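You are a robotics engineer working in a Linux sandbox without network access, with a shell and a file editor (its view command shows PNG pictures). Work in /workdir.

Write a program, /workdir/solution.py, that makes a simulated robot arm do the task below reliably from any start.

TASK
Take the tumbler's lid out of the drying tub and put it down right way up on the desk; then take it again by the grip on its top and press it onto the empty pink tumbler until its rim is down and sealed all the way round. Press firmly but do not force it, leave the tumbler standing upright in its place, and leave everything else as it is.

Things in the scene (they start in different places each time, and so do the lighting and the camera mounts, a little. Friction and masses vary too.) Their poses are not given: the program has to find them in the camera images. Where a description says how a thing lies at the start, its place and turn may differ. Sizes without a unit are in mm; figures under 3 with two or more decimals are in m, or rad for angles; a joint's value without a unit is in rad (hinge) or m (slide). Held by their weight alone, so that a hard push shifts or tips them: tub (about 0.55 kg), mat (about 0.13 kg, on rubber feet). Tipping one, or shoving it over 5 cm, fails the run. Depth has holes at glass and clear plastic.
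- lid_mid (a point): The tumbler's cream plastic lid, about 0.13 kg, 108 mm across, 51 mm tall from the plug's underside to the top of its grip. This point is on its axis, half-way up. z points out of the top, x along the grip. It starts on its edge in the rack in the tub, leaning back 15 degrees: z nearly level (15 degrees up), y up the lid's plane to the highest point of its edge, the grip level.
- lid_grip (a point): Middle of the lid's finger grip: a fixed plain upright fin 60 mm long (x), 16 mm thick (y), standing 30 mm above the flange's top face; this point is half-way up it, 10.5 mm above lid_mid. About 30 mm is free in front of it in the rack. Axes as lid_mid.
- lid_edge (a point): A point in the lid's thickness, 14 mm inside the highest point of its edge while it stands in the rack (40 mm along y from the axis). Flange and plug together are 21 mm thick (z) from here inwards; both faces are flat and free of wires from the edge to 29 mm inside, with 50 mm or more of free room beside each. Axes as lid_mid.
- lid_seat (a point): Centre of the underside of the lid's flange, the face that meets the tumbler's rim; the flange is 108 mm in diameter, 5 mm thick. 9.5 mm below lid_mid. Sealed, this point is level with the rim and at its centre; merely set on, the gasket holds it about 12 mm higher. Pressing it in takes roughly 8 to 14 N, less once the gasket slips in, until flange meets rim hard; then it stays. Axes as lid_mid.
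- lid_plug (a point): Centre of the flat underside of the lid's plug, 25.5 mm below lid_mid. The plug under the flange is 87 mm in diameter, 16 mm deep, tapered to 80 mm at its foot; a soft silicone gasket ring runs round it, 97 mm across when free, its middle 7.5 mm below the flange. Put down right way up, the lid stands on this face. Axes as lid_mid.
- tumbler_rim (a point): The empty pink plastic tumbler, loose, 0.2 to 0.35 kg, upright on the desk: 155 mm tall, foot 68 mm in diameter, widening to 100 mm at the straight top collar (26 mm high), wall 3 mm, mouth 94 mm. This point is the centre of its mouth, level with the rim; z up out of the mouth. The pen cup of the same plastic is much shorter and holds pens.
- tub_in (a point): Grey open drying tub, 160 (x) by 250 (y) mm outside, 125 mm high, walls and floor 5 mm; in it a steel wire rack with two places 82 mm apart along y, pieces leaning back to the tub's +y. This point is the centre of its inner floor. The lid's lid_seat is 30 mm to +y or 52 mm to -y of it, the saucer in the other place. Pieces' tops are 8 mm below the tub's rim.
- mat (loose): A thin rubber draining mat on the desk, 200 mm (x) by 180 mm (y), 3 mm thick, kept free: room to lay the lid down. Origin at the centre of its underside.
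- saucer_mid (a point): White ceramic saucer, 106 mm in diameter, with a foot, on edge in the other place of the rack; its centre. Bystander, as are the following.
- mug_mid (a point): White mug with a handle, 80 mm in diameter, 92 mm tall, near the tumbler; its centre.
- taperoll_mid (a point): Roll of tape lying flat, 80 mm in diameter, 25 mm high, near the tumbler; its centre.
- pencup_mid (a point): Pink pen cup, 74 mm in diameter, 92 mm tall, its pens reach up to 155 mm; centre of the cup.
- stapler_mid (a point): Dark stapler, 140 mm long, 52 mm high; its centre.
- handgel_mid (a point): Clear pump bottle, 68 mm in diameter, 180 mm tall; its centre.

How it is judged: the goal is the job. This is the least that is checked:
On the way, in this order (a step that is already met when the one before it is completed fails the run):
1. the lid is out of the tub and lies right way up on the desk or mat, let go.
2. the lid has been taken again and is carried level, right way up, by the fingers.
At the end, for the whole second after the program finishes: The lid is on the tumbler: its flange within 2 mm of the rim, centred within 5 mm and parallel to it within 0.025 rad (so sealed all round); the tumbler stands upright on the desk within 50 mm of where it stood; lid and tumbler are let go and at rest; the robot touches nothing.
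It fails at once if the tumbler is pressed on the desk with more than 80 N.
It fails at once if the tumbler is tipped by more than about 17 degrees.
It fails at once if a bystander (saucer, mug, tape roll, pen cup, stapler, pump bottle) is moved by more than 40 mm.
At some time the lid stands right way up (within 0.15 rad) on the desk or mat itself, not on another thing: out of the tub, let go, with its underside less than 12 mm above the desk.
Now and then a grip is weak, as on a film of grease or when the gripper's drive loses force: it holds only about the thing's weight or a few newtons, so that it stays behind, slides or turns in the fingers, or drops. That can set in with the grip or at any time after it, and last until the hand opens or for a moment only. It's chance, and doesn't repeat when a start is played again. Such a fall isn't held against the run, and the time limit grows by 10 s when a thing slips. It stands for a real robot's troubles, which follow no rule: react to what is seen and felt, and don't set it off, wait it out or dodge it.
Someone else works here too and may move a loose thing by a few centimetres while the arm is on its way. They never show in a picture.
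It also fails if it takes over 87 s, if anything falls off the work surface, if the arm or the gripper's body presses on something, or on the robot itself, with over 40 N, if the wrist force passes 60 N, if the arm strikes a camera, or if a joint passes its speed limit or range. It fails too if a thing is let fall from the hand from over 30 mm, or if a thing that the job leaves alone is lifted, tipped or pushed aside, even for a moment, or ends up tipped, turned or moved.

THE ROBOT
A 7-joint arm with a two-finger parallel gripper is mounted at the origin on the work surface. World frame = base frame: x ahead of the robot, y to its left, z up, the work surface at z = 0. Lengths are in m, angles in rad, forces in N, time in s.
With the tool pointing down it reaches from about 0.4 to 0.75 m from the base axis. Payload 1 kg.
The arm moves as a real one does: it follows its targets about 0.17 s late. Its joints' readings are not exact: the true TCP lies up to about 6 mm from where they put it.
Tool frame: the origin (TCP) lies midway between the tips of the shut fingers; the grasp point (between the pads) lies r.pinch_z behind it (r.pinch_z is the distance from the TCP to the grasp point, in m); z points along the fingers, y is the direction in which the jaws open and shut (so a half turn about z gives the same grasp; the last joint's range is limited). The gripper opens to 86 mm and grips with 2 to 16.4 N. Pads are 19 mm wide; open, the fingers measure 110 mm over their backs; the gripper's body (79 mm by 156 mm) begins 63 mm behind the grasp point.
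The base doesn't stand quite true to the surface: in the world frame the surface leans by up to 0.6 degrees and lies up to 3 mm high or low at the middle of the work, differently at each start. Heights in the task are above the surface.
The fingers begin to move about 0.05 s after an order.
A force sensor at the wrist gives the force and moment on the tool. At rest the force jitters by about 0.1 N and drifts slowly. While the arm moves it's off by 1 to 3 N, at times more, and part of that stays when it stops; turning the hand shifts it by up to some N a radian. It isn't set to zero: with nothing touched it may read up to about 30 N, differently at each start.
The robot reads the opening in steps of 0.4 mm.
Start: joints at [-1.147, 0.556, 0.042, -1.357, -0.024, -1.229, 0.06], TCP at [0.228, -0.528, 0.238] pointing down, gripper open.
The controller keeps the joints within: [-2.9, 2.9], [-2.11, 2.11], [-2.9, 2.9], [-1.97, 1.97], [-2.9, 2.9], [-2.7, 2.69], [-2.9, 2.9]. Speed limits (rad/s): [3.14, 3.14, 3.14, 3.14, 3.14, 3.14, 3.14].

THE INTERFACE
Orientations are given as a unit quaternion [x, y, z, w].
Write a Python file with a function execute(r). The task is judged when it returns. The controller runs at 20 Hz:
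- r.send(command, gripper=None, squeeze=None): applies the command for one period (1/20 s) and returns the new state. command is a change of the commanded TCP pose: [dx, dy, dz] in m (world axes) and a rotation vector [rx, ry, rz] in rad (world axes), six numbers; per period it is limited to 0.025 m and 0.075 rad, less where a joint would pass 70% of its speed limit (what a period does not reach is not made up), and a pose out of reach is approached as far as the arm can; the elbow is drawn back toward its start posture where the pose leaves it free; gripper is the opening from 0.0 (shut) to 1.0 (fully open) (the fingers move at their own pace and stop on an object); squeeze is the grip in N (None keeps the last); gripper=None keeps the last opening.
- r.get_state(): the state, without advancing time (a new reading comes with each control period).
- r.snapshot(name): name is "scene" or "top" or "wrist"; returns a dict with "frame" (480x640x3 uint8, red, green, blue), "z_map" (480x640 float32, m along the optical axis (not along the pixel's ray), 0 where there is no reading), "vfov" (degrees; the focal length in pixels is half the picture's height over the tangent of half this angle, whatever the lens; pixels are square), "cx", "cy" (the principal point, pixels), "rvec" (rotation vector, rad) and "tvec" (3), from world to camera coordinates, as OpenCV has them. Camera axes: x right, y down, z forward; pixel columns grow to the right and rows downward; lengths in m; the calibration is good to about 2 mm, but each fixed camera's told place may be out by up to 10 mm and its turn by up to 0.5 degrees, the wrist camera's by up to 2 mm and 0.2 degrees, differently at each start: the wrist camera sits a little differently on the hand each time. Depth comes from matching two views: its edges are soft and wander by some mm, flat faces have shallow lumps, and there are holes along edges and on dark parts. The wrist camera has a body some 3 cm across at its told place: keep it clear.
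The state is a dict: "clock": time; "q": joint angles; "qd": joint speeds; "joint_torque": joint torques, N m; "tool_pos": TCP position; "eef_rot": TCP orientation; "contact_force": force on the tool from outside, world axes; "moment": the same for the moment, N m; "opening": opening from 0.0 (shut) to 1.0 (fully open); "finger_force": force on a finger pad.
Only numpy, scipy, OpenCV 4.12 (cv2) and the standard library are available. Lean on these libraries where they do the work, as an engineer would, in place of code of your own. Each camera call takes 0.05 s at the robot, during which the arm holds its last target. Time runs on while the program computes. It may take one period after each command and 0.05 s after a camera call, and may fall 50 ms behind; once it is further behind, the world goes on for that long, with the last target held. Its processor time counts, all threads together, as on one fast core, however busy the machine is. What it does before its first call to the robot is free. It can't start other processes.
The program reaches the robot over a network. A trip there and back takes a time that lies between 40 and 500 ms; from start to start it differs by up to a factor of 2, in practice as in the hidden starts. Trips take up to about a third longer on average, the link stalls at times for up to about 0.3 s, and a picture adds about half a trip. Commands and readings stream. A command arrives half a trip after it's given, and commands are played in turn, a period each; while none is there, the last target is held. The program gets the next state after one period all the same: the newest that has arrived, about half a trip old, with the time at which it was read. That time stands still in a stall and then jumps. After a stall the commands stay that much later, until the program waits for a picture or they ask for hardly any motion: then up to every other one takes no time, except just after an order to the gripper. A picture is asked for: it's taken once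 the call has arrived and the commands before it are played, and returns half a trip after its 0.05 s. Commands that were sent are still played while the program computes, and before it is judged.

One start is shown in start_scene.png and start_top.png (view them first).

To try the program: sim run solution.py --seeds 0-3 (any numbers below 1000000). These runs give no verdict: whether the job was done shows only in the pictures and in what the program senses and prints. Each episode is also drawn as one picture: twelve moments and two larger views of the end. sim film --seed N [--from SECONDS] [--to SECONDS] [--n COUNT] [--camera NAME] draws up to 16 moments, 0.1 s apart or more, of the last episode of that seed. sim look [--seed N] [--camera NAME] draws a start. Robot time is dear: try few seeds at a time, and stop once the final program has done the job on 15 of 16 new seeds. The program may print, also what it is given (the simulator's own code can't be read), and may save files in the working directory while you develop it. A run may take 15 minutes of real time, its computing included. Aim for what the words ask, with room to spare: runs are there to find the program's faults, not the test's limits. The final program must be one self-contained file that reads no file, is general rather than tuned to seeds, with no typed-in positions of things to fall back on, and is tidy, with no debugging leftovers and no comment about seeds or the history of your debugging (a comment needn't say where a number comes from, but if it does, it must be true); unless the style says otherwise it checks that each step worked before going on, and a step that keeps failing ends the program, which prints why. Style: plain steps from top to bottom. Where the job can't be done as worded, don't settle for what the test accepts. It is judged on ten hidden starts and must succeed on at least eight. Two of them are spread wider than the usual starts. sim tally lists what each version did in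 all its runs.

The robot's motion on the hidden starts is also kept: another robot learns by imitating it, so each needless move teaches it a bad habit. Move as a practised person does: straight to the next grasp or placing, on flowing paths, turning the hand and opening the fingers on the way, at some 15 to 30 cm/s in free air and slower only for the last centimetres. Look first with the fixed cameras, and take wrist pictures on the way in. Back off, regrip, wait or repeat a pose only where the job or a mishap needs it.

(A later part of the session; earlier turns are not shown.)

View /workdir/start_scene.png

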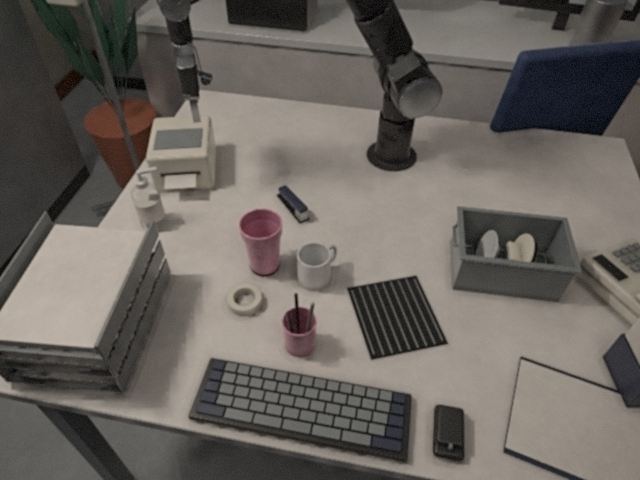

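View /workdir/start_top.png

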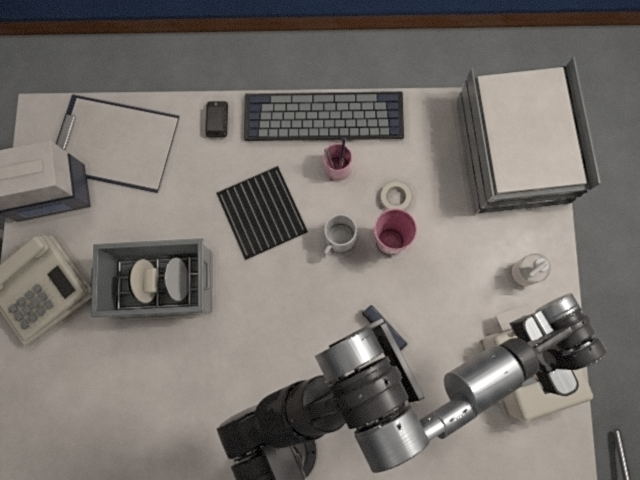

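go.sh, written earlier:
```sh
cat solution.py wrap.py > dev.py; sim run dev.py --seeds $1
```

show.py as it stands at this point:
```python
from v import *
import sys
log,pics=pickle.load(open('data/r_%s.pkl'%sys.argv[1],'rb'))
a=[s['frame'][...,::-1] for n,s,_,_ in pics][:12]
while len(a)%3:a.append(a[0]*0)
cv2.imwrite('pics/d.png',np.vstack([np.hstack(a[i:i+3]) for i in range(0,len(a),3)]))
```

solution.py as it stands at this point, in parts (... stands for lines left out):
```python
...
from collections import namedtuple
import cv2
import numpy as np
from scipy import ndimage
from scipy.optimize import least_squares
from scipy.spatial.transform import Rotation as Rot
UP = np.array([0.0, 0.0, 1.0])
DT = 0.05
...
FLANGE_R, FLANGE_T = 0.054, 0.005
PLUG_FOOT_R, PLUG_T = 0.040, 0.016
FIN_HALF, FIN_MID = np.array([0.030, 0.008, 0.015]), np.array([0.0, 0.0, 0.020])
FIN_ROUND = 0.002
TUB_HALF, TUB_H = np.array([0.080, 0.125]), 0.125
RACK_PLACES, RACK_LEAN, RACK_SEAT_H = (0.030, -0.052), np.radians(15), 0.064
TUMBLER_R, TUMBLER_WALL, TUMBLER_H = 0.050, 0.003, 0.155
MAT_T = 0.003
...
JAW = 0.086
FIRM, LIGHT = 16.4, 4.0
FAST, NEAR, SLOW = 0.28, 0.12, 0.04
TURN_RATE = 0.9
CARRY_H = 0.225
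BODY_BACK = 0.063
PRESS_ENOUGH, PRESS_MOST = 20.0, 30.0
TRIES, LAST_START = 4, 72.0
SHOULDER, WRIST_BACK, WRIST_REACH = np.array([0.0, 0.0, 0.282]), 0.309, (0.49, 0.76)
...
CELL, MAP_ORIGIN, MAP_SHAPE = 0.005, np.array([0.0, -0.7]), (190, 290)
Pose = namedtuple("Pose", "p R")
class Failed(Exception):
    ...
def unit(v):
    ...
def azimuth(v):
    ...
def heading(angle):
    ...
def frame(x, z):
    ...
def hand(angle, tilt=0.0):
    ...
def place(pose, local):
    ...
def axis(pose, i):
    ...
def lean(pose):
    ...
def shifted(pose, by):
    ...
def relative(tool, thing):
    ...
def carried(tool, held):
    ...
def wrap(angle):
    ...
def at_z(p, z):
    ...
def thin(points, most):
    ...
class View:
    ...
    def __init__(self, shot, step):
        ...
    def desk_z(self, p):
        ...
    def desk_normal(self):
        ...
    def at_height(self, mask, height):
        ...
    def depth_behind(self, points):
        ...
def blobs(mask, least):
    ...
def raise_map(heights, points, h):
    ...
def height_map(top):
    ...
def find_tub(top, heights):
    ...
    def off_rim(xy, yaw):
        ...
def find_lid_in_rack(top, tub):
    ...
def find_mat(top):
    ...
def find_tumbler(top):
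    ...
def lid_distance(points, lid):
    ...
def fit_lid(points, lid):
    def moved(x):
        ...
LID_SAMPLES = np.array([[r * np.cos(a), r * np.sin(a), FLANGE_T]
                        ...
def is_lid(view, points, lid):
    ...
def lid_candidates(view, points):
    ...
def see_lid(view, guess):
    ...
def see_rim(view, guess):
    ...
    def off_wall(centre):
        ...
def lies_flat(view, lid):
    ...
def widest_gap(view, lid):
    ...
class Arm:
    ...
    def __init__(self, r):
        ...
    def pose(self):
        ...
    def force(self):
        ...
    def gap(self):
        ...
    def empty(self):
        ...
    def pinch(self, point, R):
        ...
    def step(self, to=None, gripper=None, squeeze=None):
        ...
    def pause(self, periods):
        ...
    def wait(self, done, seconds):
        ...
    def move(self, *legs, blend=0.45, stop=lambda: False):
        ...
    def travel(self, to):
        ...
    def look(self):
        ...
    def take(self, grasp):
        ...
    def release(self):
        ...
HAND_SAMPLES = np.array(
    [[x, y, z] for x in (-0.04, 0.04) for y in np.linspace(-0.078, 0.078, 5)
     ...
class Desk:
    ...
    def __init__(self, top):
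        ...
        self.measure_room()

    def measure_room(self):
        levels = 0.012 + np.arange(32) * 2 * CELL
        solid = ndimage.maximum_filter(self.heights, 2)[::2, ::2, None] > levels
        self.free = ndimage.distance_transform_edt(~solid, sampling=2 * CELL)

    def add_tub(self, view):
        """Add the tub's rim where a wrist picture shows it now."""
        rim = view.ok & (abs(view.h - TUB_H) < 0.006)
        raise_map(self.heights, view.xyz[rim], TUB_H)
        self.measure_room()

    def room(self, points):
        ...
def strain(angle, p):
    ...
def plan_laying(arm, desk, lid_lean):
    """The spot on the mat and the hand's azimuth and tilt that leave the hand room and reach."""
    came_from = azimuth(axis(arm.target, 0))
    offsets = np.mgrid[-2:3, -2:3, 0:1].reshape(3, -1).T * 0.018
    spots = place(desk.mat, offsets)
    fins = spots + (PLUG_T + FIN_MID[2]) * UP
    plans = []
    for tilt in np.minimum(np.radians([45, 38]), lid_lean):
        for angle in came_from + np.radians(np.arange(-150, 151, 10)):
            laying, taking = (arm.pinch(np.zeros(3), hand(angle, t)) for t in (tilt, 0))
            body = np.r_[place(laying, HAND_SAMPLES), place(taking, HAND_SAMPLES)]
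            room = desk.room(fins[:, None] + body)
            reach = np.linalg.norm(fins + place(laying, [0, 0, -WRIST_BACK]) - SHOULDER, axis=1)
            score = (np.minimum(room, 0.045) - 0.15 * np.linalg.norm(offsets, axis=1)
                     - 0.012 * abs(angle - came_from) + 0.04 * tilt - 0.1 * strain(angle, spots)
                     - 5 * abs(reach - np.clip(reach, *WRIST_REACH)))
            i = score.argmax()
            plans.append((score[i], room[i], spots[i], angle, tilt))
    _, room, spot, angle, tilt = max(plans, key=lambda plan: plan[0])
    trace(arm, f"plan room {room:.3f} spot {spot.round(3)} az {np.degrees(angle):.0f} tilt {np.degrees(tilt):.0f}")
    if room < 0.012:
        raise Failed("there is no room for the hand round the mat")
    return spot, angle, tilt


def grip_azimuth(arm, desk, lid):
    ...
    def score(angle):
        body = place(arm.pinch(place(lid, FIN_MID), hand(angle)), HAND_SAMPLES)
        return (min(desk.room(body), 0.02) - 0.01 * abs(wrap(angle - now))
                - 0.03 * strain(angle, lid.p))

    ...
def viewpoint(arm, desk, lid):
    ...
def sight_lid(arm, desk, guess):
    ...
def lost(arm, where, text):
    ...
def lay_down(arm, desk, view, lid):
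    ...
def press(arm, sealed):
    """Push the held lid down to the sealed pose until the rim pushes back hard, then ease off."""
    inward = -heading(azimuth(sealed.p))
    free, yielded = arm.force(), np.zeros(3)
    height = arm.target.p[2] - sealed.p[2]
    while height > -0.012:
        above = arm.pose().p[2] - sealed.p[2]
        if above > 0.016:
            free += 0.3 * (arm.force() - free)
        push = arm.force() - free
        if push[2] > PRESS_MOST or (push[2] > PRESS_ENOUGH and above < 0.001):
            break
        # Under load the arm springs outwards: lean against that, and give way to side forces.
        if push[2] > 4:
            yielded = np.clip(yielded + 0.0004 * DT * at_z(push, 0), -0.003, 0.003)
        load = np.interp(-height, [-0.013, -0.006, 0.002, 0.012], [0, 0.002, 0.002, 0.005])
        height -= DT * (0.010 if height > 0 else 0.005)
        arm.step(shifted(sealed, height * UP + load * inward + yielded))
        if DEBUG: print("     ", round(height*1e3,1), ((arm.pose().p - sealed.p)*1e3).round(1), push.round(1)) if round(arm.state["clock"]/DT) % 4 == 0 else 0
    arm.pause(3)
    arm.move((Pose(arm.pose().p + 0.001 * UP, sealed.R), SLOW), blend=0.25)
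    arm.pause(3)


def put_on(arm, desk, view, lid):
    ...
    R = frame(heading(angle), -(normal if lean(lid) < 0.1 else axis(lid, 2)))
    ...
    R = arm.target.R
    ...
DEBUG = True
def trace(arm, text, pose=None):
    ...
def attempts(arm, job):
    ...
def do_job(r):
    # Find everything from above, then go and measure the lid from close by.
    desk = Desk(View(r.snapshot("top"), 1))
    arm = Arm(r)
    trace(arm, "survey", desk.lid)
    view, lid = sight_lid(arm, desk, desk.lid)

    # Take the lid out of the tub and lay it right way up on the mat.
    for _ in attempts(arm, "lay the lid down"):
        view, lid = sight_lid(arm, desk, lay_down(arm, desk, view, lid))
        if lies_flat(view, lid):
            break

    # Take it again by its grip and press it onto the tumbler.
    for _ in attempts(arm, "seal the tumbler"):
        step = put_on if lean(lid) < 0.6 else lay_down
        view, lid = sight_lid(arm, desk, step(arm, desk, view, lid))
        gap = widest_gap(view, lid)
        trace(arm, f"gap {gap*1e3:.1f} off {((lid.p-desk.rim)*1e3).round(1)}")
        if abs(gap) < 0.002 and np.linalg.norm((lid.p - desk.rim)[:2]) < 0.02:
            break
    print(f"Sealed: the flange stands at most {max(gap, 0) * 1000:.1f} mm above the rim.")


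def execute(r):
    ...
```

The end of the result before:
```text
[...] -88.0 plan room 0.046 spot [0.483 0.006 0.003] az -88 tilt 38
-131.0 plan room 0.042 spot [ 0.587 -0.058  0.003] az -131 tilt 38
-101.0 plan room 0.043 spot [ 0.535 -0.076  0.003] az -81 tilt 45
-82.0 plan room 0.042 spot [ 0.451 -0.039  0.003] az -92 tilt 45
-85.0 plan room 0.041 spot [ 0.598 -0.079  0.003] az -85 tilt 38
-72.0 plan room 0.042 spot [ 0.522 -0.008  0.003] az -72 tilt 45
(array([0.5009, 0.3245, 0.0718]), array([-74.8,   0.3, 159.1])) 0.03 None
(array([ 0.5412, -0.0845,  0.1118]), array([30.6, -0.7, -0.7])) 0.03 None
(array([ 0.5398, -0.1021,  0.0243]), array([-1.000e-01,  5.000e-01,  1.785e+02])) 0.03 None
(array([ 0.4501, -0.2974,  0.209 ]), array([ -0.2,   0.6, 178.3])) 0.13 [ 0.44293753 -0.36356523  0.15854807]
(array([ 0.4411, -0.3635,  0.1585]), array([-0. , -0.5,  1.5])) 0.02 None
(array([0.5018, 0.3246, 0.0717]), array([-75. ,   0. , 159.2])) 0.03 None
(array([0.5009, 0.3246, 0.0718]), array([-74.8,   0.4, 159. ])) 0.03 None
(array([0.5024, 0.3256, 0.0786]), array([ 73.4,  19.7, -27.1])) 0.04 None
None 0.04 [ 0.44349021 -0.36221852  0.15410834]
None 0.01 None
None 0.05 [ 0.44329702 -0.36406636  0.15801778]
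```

```bash
cd /workdir; python3 - <<'E'
s=open('solution.py').read()
s=s.replace('''            score = (np.minimum(room, 0.045) - 0.15 * np.linalg.norm(offsets, axis=1)
''','''            score = (np.minimum(room, 0.045) + 2 * np.minimum(room, 0.03)
                     - 0.15 * np.linalg.norm(offsets, axis=1)
''').replace("(min(desk.room(body), 0.02) - 0.01","(2 * min(desk.room(body), 0.02) - 0.01")
open('solution.py','w').write(s)
E
bash go.sh 1-3
```

```text
seed 1: ran (28.68 s, 0.29 s of it while the program computed)
  peaks (forces smoothed over 0.04 s; joint_speed as a share of its limit): {'wrist_N': 22.94, 'joint_speed': 0.24}
  printed:
      0.5 survey [526.  314.2  64. ] [ 75.    0.  -11.5] gap 85.9 q [-1.1  0.6  0.  -1.4 -0.  -1.2  0.1]
      5.2 lid [536.7 294.8  66.8] [ 74.5   0.4 -11.9] gap 85.9 q [ 0.5  0.7  0.  -1.4 -0.  -1.1  2.3]
      7.4 plan room 0.024 spot [ 0.622 -0.071  0.003] az -92 tilt 38  gap 60.3 q [ 0.5  0.8  0.  -1.5 -0.  -0.9  2.3]
     10.7 held [-23.8  -3.2  -3.8] [-104.7    0.2  -90.4] gap 60.3 q [ 0.3  0.9 -0.2 -1.3 -0.6 -1.1  2.1]
     15.7 lid [621.6 -74.9  21. ] [-0.2  0.  -1.5] gap 85.9 q [-0.1  0.8  0.1 -1.4 -0.1 -1.   1.6]
     19.7 rim [ 555.6 -213.3  158.2] moved [  9.8 -18.6   7.9]  gap 60.3 q [-0.2  0.6  0.  -1.4 -0.  -1.1  1.4]
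     19.7 held [ 0.7 -2.7  6.9] [ 1.798e+02 -1.000e-01 -8.930e+01] gap 60.3 q [-0.2  0.6  0.  -1.4 -0.  -1.1  1.4]
          14.0 [ 1.7  0.3 18.4] [-0.2  0.1  0.2]
          13.5 [ 1.4  0.5 17.4] [-0.3 -0.4  0.1]
          12.0 [ 1.1  0.6 16.1] [0.  0.1 0.2]
          10.0 [ 0.7  0.7 13.9] [-0.1 -0.1  0.4]
          8.0 [ 0.7  0.8 11.9] [0.  0.1 0. ]
          6.0 [ 0.9  0.6 10.9] [ 0.5 -0.   2.5]
          5.5 [ 0.9  0.6 10.7] [ 0.3 -0.   3. ]
          4.0 [ 1.1 -0.1 10.2] [1.  0.7 7.3]
          1.5 [ 1.4 -0.2  9.6] [ 1.   1.6 11.7]
          -1.0 [ 1.7 -0.7  7.5] [ 0.3  3.  16.3]
          -2.0 [ 0.8 -0.8  3.5] [-0.2  2.8 12.7]
          -5.3 [-0.7 -1.  -1.3] [1.9 0.6 8.1]
          -6.0 [-0.7 -1.  -1.3] [ 1.5  0.7 10.2]
          -6.3 [-0.7 -1.  -1.3] [ 1.6  0.8 10.8]
          -7.0 [-0.7 -1.  -1.3] [ 1.2  1.3 13.2]
          -7.3 [-0.7 -1.  -1.3] [ 1.1  1.1 13.7]
          -9.0 [-0.5 -1.1 -1.4] [ 0.9  1.5 17. ]
          -10.0 [-0.2 -1.  -1.6] [ 0.5  2.1 19.7]
     27.3 lid [ 553.9 -214.7  157.4] [-0.1  0.2 -2.5] gap 85.9 q [-0.4  0.6  0.1 -1.3 -0.  -1.2  1.3]
     27.3 gap -0.7 off [-1.8 -1.4 -0.8]  gap 85.9 q [-0.4  0.6  0.1 -1.3 -0.  -1.2  1.3]
    Sealed: the flange stands at most 0.0 mm above the rim.
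    TAG d0dcb
seed 2: ran (27.72 s, 0.33 s of it while the program computed)
  peaks (forces smoothed over 0.04 s; joint_speed as a share of its limit): {'wrist_N': 22.99, 'joint_speed': 0.29}
  printed:
      0.5 survey [472.7 212.3  64. ] [ 75.    0.  -41.3] gap 85.9 q [-1.1  0.6  0.  -1.4 -0.  -1.2  0.1]
      4.7 lid [467.1 208.3  66.7] [ 75.2  -0.1 -42. ] gap 85.9 q [ 0.5  0.5 -0.1 -1.7  0.  -1.   2.7]
      6.8 plan room 0.041 spot [ 0.587 -0.058  0.003] az -132 tilt 38  gap 60.3 q [ 0.5  0.7 -0.1 -1.8  0.1 -0.7  2.7]
      9.8 held [-22.    0.5  -3.8] [-104.6    0.3  -90. ] gap 60.3 q [ 0.2  1.  -0.  -1.  -0.4 -1.7  2.5]
     14.7 lid [587.4 -58.1  20. ] [  0.4  -0.1 -42.9] gap 85.9 q [-0.1  0.7  0.1 -1.5 -0.  -0.9  2.3]
     19.0 rim [ 624.4 -304.6  154. ] moved [ -4.7  -7.  -13.1]  gap 60.3 q [-0.4  0.8  0.2 -0.9 -0.1 -1.5  1.8]
     19.0 held [-0.6  0.7  6.3] [179.8   0.  -90.8] gap 60.3 q [-0.4  0.8  0.2 -0.9 -0.1 -1.5  1.8]
          14.5 [ 0.6  0.5 20.9] [ 0.2 -0.2 -0.3]
          12.5 [ 0.3  0.5 16.5] [-0.1  0.   0.1]
          11.0 [ 0.   0.3 14.5] [-0.1 -0.1  0.3]
          10.5 [ 0.   0.3 13.9] [ 0.3 -0.2  0.1]
          9.0 [ 0.   0.2 13. ] [0.1 0.4 1.4]
          7.0 [ 0.1 -0.4 12.4] [-0.1  0.9  4.2]
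          6.5 [ 0.1 -0.4 12.3] [0.  1.2 5.8]
          4.5 [ 0.3 -0.6 11.8] [-0.1  1.4 10.1]
          2.5 [ 0.4 -1.1 11.3] [-0.3  1.9 13.9]
          0.5 [ 0.7 -1.2 10.5] [-0.3  2.  15.3]
          -0.7 [ 0.7 -1.6 10. ] [-0.3  2.2 15.9]
          -1.0 [ 0.8 -1.7  9.3] [-0.1  1.9 16.3]
          -1.7 [-0.4 -0.   4.4] [ 0.   2.  12.1]
          -2.0 [-0.3  0.1  3.1] [0.9 1.8 9.2]
          -3.0 [-1.2  0.2  0.7] [1.  0.7 5.7]
          -4.0 [-1.1  0.2  0.7] [0.5 1.4 9. ]
          -5.0 [-1.1  0.3  0.7] [ 0.4  2.1 11. ]
          -6.0 [-1.1  0.4  0.7] [ 0.2  2.  13.7]
          -7.0 [-1.   0.3  0.6] [-0.   2.6 16.9]
          -8.0 [-0.6  0.2  0.4] [ 0.5  2.2 18.4]
          -9.0 [-0.4  0.3  0.3] [ 0.3  2.6 19.4]
     26.3 lid [ 624.  -305.   154.3] [  0.1  -0.1 -30.6] gap 85.9 q [-0.5  0.8  0.2 -0.9 -0.1 -1.5  1.7]
     26.3 gap 0.7 off [-0.3 -0.4  0.4]  gap 85.9 q [-0.5  0.8  0.2 -0.9 -0.1 -1.5  1.7]
    Sealed: the flange stands at most 0.7 mm above the rim.
    TAG c0555
seed 3: ran (28.8 s, 0.29 s of it while the program computed)
  peaks (forces smoothed over 0.04 s; joint_speed as a share of its limit): {'wrist_N': 24.1, 'joint_speed': 0.35}
  printed:
      0.5 survey [477.1 296.2  64. ] [ 75.    0.  -11.4] gap 85.9 q [-1.1  0.6  0.  -1.4 -0.  -1.2  0.1]
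      5.2 lid [482.1 301.1  65.3] [ 75.   -0.5 -13.2] gap 85.9 q [ 0.6  0.6  0.  -1.5 -0.  -1.   2.4]
      7.5 plan room 0.043 spot [ 0.535 -0.076  0.003] az -83 tilt 45  gap 60.3 q [ 0.6  0.7  0.  -1.6  0.  -0.8  2.4]
     10.9 held [-22.6  -0.8  -4.2] [-104.4    0.8  -90.3] gap 60.3 q [ 0.5  0.8 -0.3 -1.7 -0.7 -0.9  2.2]
     16.0 lid [536.  -82.5  19.6] [-0.1 -0.9  6.3] gap 85.9 q [-0.2  0.6  0.1 -1.7 -0.1 -0.8  1.4]
     20.1 rim [ 594.7 -259.9  155.3] moved [ 1.8  1.9 -2.8]  gap 60.3 q [-0.3  0.7  0.1 -1.3 -0.  -1.2  1.2]
     20.1 held [ 0.  -0.2  5.6] [179.8  -0.  -89.3] gap 60.3 q [-0.3  0.7  0.1 -1.3 -0.  -1.2  1.2]
          15.0 [ 4.1 -0.  22.6] [-0.7 -0.2  0.1]
          13.0 [ 3.   0.7 17.6] [ 0.2 -0.1 -0.1]
          2.5 [ 1.2 -1.6 11.6] [-0.8  1.9 13.3]
          0.5 [ 1.4 -2.  11. ] [-0.9  2.  16. ]
          -0.8 [ 2.4 -3.3  9.9] [-0.6  1.7 15.9]
          -1.5 [-0.7 -1.   3.8] [ 0.6  0.9 11.7]
          -3.5 [-0.5 -0.1  0.7] [0.6 2.9 8.2]
          -4.5 [-0.9 -0.4  0.3] [-0.1  1.9 10. ]
          -4.8 [-1.  -0.5  0.3] [ 0.1  2.  10.2]
          -5.5 [-1.  -0.8  0.3] [ 0.1  2.6 11.4]
          -5.8 [-1.  -0.9  0.2] [ 0.   2.6 12.9]
          -6.8 [-1.  -1.   0.2] [-0.4  3.1 14.9]
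          -7.8 [-1.  -1.1  0.2] [-0.9  3.2 17.7]
          -8.5 [-0.9 -1.2  0.2] [-0.7  3.2 19.1]
     27.4 lid [ 593.4 -261.5  155.5] [-0.2 -0.9  5.5] gap 85.9 q [-0.4  0.7  0.1 -1.1 -0.1 -1.3  1.1]
     27.4 gap 0.5 off [-1.3 -1.6  0.2]  gap 85.9 q [-0.4  0.7  0.1 -1.1 -0.1 -1.3  1.1]
    Sealed: the flange stands at most 0.5 mm above the rim.
    TAG 0e9c9
seed 1 drawn, picture: /workdir/pics/film_16_1.png
seed 2 drawn, picture: /workdir/pics/film_16_2.png
seed 3 drawn, picture: /workdir/pics/film_16_3.png
3 run
```

```bash
cd /workdir; cat > frc.py <<'E'
import pickle,sys,numpy as np,cv2
rows=[]
for t in sys.argv[1:]:
    log,pics=pickle.load(open('data/r_%s.pkl'%t,'rb'))
    im=np.full((260,1600,3),255,'u1');T=np.array([s['clock'] for *_,s in log]);k=1600/max(32,T[-1]+1)
    F=np.array([s['contact_force'] for *_,s in log]);F-=F[:5].mean(0)
    for y in range(-10,31,10):cv2.line(im,(0,190-6*y),(1600,190-6*y),(210,210,210))
    for x in range(0,90,2):cv2.putText(im,str(x),(int(x*k),255),0,.4,(0,0,0))
    def pl(v,c):cv2.polylines(im,[np.c_[T*k,190-6*v].astype('i4')],False,c)
    pl(F[:,0],(0,0,255));pl(F[:,1],(0,160,0));pl(F[:,2],(255,0,0));pl(np.array([s['finger_force'] for *_,s in log]),(200,0,200));pl(np.array([s['opening']*30 for *_,s in log]),(0,160,200));pl(np.array([s['tool_pos'][2]*100 for *_,s in log]),(0,0,0))
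    cv2.putText(im,t,(5,40),0,.6,(0,0,0));rows.append(im)
cv2.imwrite('pics/f.png',np.vstack(rows))
E
python3 frc.py d0dcb c0555 0e9c9; sim film --seed 1 --from 10.5 --to 18 --n 16; sim tally
```

View /workdir/pics/f.png

```text
picture: /workdir/pics/part_0_1.png
version 1, grab.py: 1 runs, on seeds 0; peak wrist force 0 N, highest fall 0 mm, largest shift of a thing to be left alone 0 mm
version 2, grab.py: 7 runs, on seeds 1-7; peak wrist force 2 N, highest fall 0 mm, largest shift of a thing to be left alone 0 mm
version 3, ex1.py: 1 runs, on seeds 0; peak wrist force 2 N, highest fall 0 mm, largest shift of a thing to be left alone 0 mm
version 4, dev.py: 1 runs, on seeds 0; peak wrist force 28 N, highest fall 0 mm, largest shift of a thing to be left alone 11 mm
version 5, dev.py: 1 runs, on seeds 0; peak wrist force 0 N, highest fall 0 mm, largest shift of a thing to be left alone 0 mm
version 6, dev.py: 1 runs, on seeds 0; peak wrist force 1 N, highest fall 0 mm, largest shift of a thing to be left alone 0 mm
version 7, dev.py: 1 runs, on seeds 0; peak wrist force 30 N, highest fall 0 mm, largest shift of a thing to be left alone 2 mm
version 8, dev.py: 3 runs, on seeds 1-3; peak wrist force 24 N, highest fall 0 mm, largest shift of a thing to be left alone 2 mm
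The program as it stands hasn't run.
```

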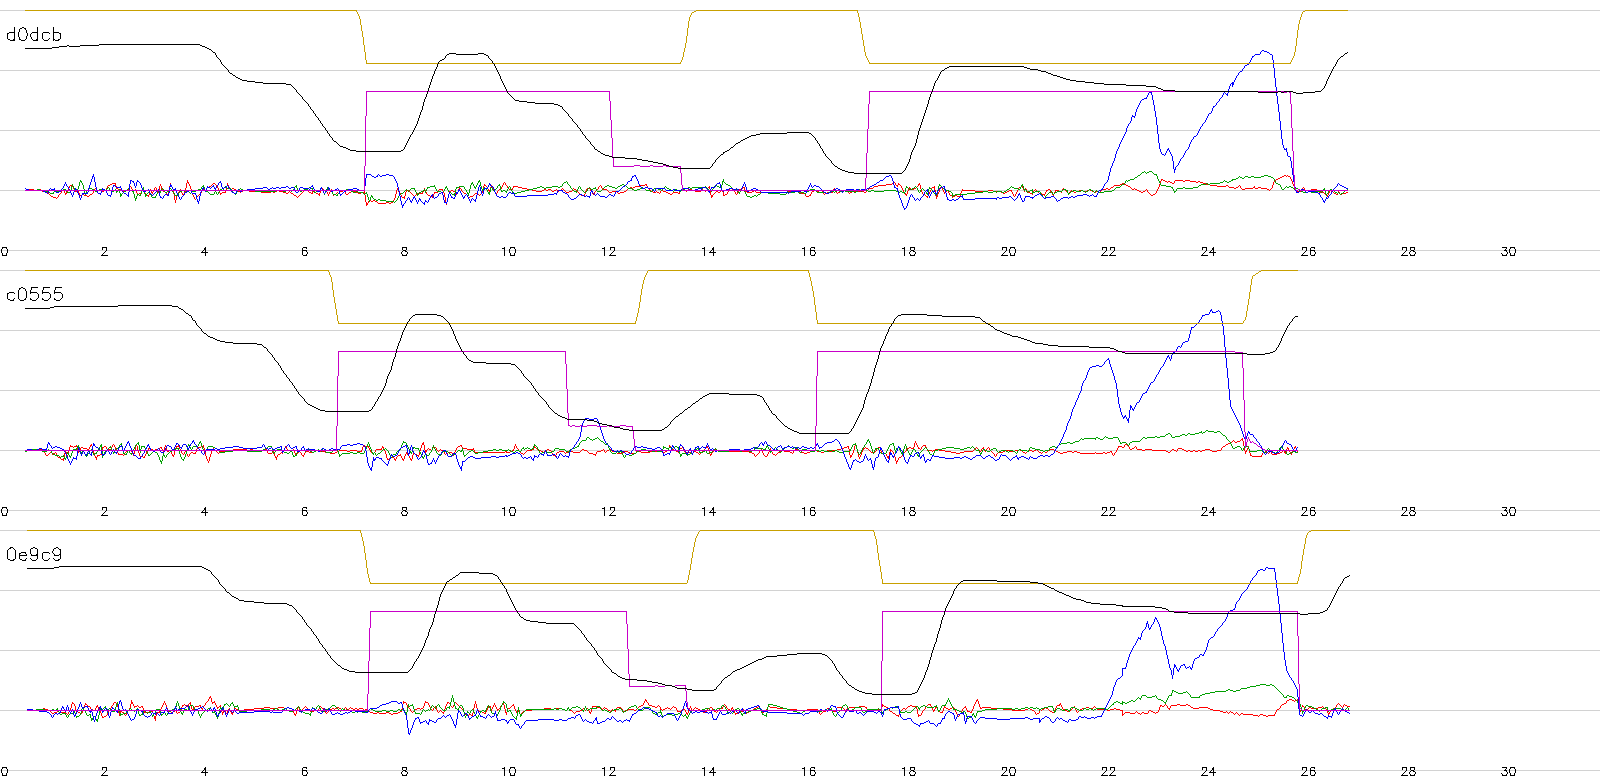

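View /workdir/pics/part_0_1.png

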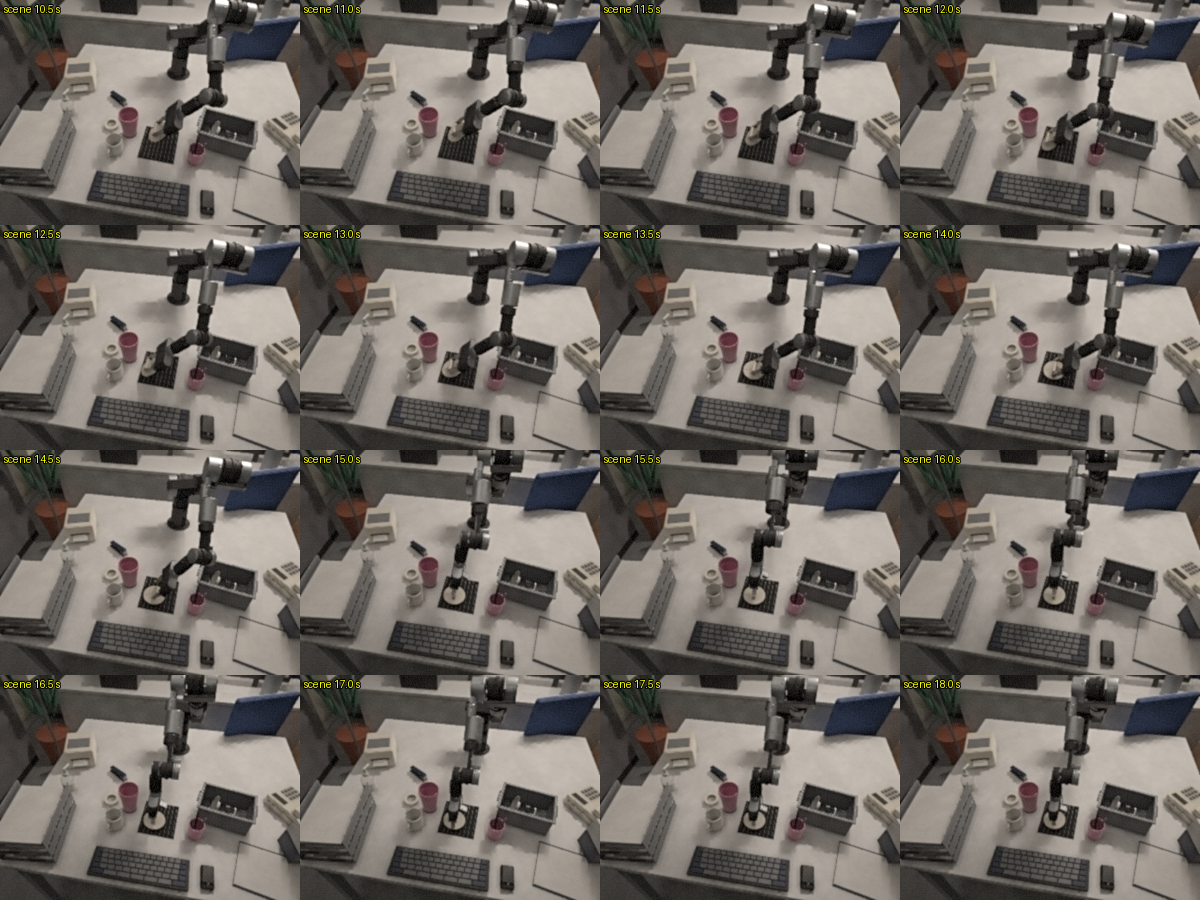

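```bash
cd /workdir; python3 - <<'E'
s=open('solution.py').read()
s=s.replace('''    def add_tub(self''','''    def align(self, lid):
        """Take out the top camera's offset, now that the wrist camera has seen the lid."""
        offset = at_z(lid.p - self.lid.p, 0)
        if np.linalg.norm(offset) < 0.025:  # more than this means that the tub was moved
            self.heights = ndimage.shift(self.heights, offset[:2] / CELL, order=0)
            self.mat, self.rim = shifted(self.mat, offset), self.rim + offset
        self.tub = shifted(self.tub, offset)

    def add_tub(self''')
s=s.replace('''    view, lid = sight_lid(arm, desk, desk.lid)
''','''    view, lid = sight_lid(arm, desk, desk.lid)
    desk.align(lid)
''').replace("if DEBUG: print","if DEBUG > 1: print")
open('solution.py','w').write(s)
w=open('wrap.py').read()
w=w.replace("    tag =","    P().snapshot('top')\n    tag =")
open('wrap.py','w').write(w)
E
bash go.sh 4-9
```

```text
seed 4: ran (27.97 s, 0.18 s of it while the program computed)
  peaks (forces smoothed over 0.04 s; joint_speed as a share of its limit): {'wrist_N': 24.12, 'joint_speed': 0.33}
  printed:
      0.4 survey [509.3 337.5  64. ] [75.   0.   2.3] gap 85.9 q [-1.1  0.6  0.  -1.4 -0.  -1.2  0.1]
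      5.3 lid [516.1 336.5  65.6] [74.8 -0.1  4.2] gap 85.9 q [ 0.6  0.7  0.1 -1.4 -0.1 -1.1  2.2]
      7.5 plan room 0.046 spot [0.49  0.005 0.003] az -86 tilt 38  gap 60.3 q [ 0.6  0.8  0.1 -1.4 -0.1 -0.9  2.1]
     10.6 held [-21.6  -0.6  -4.6] [-105.     0.3  -89.8] gap 60.3 q [ 0.6  0.7 -0.3 -1.8 -0.5 -1.   2.2]
     15.4 lid [491.6   2.   21.3] [-0.3  0.1  4.1] gap 85.9 q [ 0.   0.6  0.1 -1.8 -0.1 -0.8  1.6]
     19.6 rim [ 532.4 -243.8  156.8] moved [ 1.7 -5.   4.7]  gap 60.3 q [-0.3  0.6 -0.  -1.5  0.  -1.1  1.2]
     19.6 held [-1.   0.   6.3] [ 1.798e+02  1.000e-01 -8.980e+01] gap 60.3 q [-0.3  0.6 -0.  -1.5  0.  -1.1  1.2]
     26.3 lid [ 531.5 -243.   157.3] [-0.4 -0.1  5.3] gap 85.9 q [-0.4  0.6  0.  -1.3 -0.  -1.2  1.1]
     26.3 gap 0.8 off [-0.9  0.8  0.4]  gap 85.9 q [-0.4  0.6  0.  -1.3 -0.  -1.2  1.1]
    Sealed: the flange stands at most 0.8 mm above the rim.
    TAG a05ef
seed 5: ran (28.38 s, 0.29 s of it while the program computed)
  peaks (forces smoothed over 0.04 s; joint_speed as a share of its limit): {'wrist_N': 23.38, 'joint_speed': 0.28}
  printed:
      0.6 survey [491.8 229.2  64. ] [75.   0.   4.7] gap 85.9 q [-1.1  0.6  0.  -1.4 -0.  -1.2  0.1]
      5.1 lid [491.5 222.1  67.5] [74.8 -0.3  4. ] gap 85.9 q [ 0.4  0.5  0.  -1.6 -0.  -1.   2. ]
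      7.2 plan room 0.042 spot [ 0.597 -0.086  0.003] az -86 tilt 38  gap 60.3 q [ 0.4  0.7  0.  -1.7 -0.  -0.8  1.9]
     10.4 held [-22.2   0.5  -3.6] [-104.5    0.4  -90.2] gap 60.3 q [ 0.3  0.8 -0.3 -1.5 -0.6 -1.   2. ]
     15.2 lid [596.7 -92.3  20. ] [ 0.2 -0.4  4. ] gap 85.9 q [-0.2  0.7  0.1 -1.5 -0.1 -0.9  1.5]
     19.4 rim [ 522.5 -314.8  154.1] moved [2.4 1.  5.1]  gap 60.3 q [-0.4  0.6  0.  -1.4 -0.  -1.1  1.1]
     19.4 held [-0.4  0.   6.7] [179.8   0.  -89.7] gap 60.3 q [-0.4  0.6  0.  -1.4 -0.  -1.1  1.1]
     26.7 lid [ 523.7 -314.9  153.8] [ 0.1 -0.2  4.4] gap 85.9 q [-0.5  0.6  0.1 -1.2 -0.  -1.3  1. ]
     26.7 gap -0.0 off [ 1.2 -0.  -0.3]  gap 85.9 q [-0.5  0.6  0.1 -1.2 -0.  -1.3  1. ]
    Sealed: the flange stands at most 0.0 mm above the rim.
    TAG 4aee6
seed 6: ran (30.0 s, 0.31 s of it while the program computed)
  peaks (forces smoothed over 0.04 s; joint_speed as a share of its limit): {'wrist_N': 35.42, 'joint_speed': 0.33}
  printed:
      0.5 survey [471.9 350.7  64. ] [75. -0. 18.] gap 85.9 q [-1.1  0.6  0.  -1.4 -0.  -1.2  0.1]
      5.6 lid [479.5 350.4  69.5] [75.1 -0.1 18. ] gap 85.9 q [ 0.6  0.6  0.1 -1.4 -0.1 -1.1  2. ]
      7.7 plan room 0.041 spot [ 0.547 -0.002  0.003] az -72 tilt 45  gap 60.3 q [ 0.6  0.8  0.1 -1.5 -0.  -0.9  1.9]
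     11.1 held [-21.5  -0.2  -4.1] [-1.051e+02  1.000e-01 -9.000e+01] gap 60.3 q [ 0.7  0.8 -0.4 -1.7 -0.7 -0.8  2.2]
     16.0 lid [547.8  -8.   23.2] [ 0.1 -0.  17.2] gap 85.9 q [-0.1  0.6  0.1 -1.7 -0.1 -0.8  1.4]
     20.7 rim [ 449.3 -326.1  158.5] moved [-7.2 -1.3 -1.4]  gap 60.3 q [-0.5  0.5 -0.  -1.6  0.  -1.1  0.8]
     20.7 held [-0.5 -0.3  5.3] [179.8   0.2 -89.9] gap 60.3 q [-0.5  0.5 -0.  -1.6  0.  -1.1  0.8]
     28.2 lid [ 450.3 -325.3  159. ] [-0.2  0.1 17.1] gap 85.9 q [-0.6  0.5  0.  -1.4 -0.  -1.2  0.7]
     28.2 gap 0.8 off [0.9 0.9 0.5]  gap 85.9 q [-0.6  0.5  0.  -1.4 -0.  -1.2  0.7]
    Sealed: the flange stands at most 0.8 mm above the rim.
    TAG f0e5d
seed 7: ran (28.82 s, 0.61 s of it while the program computed)
  peaks (forces smoothed over 0.04 s; joint_speed as a share of its limit): {'wrist_N': 24.26, 'joint_speed': 0.36}
  printed:
      0.5 survey [556.3 268.1  64. ] [75.  0.  8.] gap 85.9 q [-1.1  0.6  0.  -1.4 -0.  -1.2  0.1]
      5.2 lid [559.4 265.4  72.6] [74.9 -0.9  6.7] gap 85.9 q [ 0.4  0.7  0.1 -1.3 -0.1 -1.2  1.9]
      7.3 plan room 0.042 spot [ 0.455 -0.042  0.003] az -94 tilt 45  gap 60.3 q [ 0.4  0.8  0.1 -1.4 -0.1 -0.9  1.9]
     10.4 held [-21.8  -0.7  -3.7] [-104.6    0.8  -90.2] gap 60.3 q [ 0.6  0.8 -0.3 -1.8 -0.6 -1.   2.4]
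     15.2 lid [455.2 -47.7  24.1] [ 0.4 -0.6 -3.8] gap 85.9 q [-0.1  0.5  0.  -1.9 -0.  -0.7  1.6]
     19.7 rim [ 666.  -253.2  160.1] moved [-0.9 -1.8  5.4]  gap 60.3 q [-0.3  0.8  0.1 -1.  -0.1 -1.4  1.3]
     19.7 held [-0.2 -0.5  6.9] [ 1.799e+02  1.000e-01 -9.020e+01] gap 60.3 q [-0.3  0.8  0.1 -1.  -0.1 -1.4  1.3]
     27.1 lid [ 666.3 -253.   159.5] [ 0.2 -0.6  5.5] gap 85.9 q [-0.4  0.9  0.2 -0.8 -0.2 -1.5  1.2]
     27.1 gap -0.5 off [ 0.4  0.2 -0.6]  gap 85.9 q [-0.4  0.9  0.2 -0.8 -0.2 -1.5  1.2]
    Sealed: the flange stands at most 0.0 mm above the rim.
    TAG 0fe0f
seed 8: ran (29.7 s, 0.28 s of it while the program computed)
  peaks (forces smoothed over 0.04 s; joint_speed as a share of its limit): {'wrist_N': 27.96, 'joint_speed': 0.36}
  printed:
      0.5 survey [511.7 275.5  64. ] [75.   0.  23.2] gap 85.9 q [-1.1  0.6  0.  -1.4 -0.  -1.2  0.1]
      5.4 lid [510.5 275.3  65.2] [74.7 -0.4 22.4] gap 85.9 q [ 0.4  0.6  0.1 -1.4 -0.1 -1.1  1.7]
      7.6 plan room 0.041 spot [ 0.468 -0.033  0.003] az -88 tilt 45  gap 60.3 q [ 0.5  0.8  0.  -1.5 -0.  -0.8  1.7]
     10.8 held [-22.4  -1.1  -4.4] [-1.048e+02  1.000e-01 -8.970e+01] gap 60.3 q [ 0.7  0.8 -0.4 -1.8 -0.6 -0.9  2.3]
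     15.7 lid [468.2 -38.4  20.4] [-0.3 -0.1  2. ] gap 85.9 q [-0.1  0.5  0.1 -1.9 -0.  -0.7  1.6]
     20.1 rim [ 447.4 -265.6  156.5] moved [ 2.   1.  -4.1]  gap 60.3 q [-0.3  0.4 -0.1 -1.7  0.  -1.1  1.1]
     20.1 held [-0.5 -1.   6.2] [179.9   0.2 -90.3] gap 60.3 q [-0.3  0.4 -0.1 -1.7  0.  -1.1  1.1]
     27.9 lid [ 447.4 -265.3  156.5] [-0.5  0.   2.4] gap 85.9 q [-0.5  0.5 -0.  -1.5  0.  -1.1  1. ]
     27.9 gap 0.4 off [ 0.   0.2 -0.1]  gap 85.9 q [-0.5  0.5 -0.  -1.5  0.  -1.1  1. ]
    Sealed: the flange stands at most 0.4 mm above the rim.
    TAG 0e97a
seed 9: ran (28.65 s, 0.26 s of it while the program computed)
  peaks (forces smoothed over 0.04 s; joint_speed as a share of its limit): {'wrist_N': 24.71, 'joint_speed': 0.37}
  printed:
      0.6 survey [537.2 163.1  64. ] [75.  0.  8.] gap 85.9 q [-1.1  0.6  0.  -1.4 -0.  -1.2  0.1]
      4.9 lid [528.3 152.9  64.9] [74.2 -0.1  8.8] gap 85.9 q [ 0.3  0.6  0.  -1.5 -0.  -1.1  1.8]
      7.1 plan room 0.035 spot [ 0.522 -0.115  0.003] az -81 tilt 45  gap 60.3 q [ 0.3  0.7  0.  -1.6 -0.  -0.8  1.7]
     10.3 held [-22.1  -0.6  -3.7] [-105.7    0.   -89.6] gap 60.3 q [ 0.5  0.8 -0.4 -1.8 -0.7 -0.7  2.2]
     15.2 lid [ 521.8 -122.4   20.8] [-0.5  0.1  7.9] gap 85.9 q [-0.3  0.6  0.1 -1.7 -0.1 -0.8  1.3]
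     19.5 rim [ 571.4 -322.5  157.9] moved [-0.7  1.5  2.7]  gap 60.3 q [-0.4  0.7  0.1 -1.2 -0.1 -1.2  1.1]
     19.5 held [-1.   2.2  6. ] [ 1.797e+02 -1.000e-01 -8.950e+01] gap 60.3 q [-0.4  0.7  0.1 -1.2 -0.1 -1.2  1.1]
     26.8 lid [ 571.3 -324.5  157.1] [-0.8  0.4  7.3] gap 85.9 q [-0.5  0.7  0.1 -1.  -0.1 -1.4  1. ]
     26.8 gap -0.2 off [-0.1 -2.  -0.8]  gap 85.9 q [-0.5  0.7  0.1 -1.  -0.1 -1.4  1. ]
    Sealed: the flange stands at most 0.0 mm above the rim.
    TAG 3d280
seed 4 drawn, picture: /workdir/pics/film_22_4.png
seed 5 drawn, picture: /workdir/pics/film_22_5.png
seed 6 drawn, picture: /workdir/pics/film_22_6.png
seed 7 drawn, picture: /workdir/pics/film_22_7.png
seed 8 drawn, picture: /workdir/pics/film_22_8.png
seed 9 drawn, picture: /workdir/pics/film_22_9.png
6 run
```

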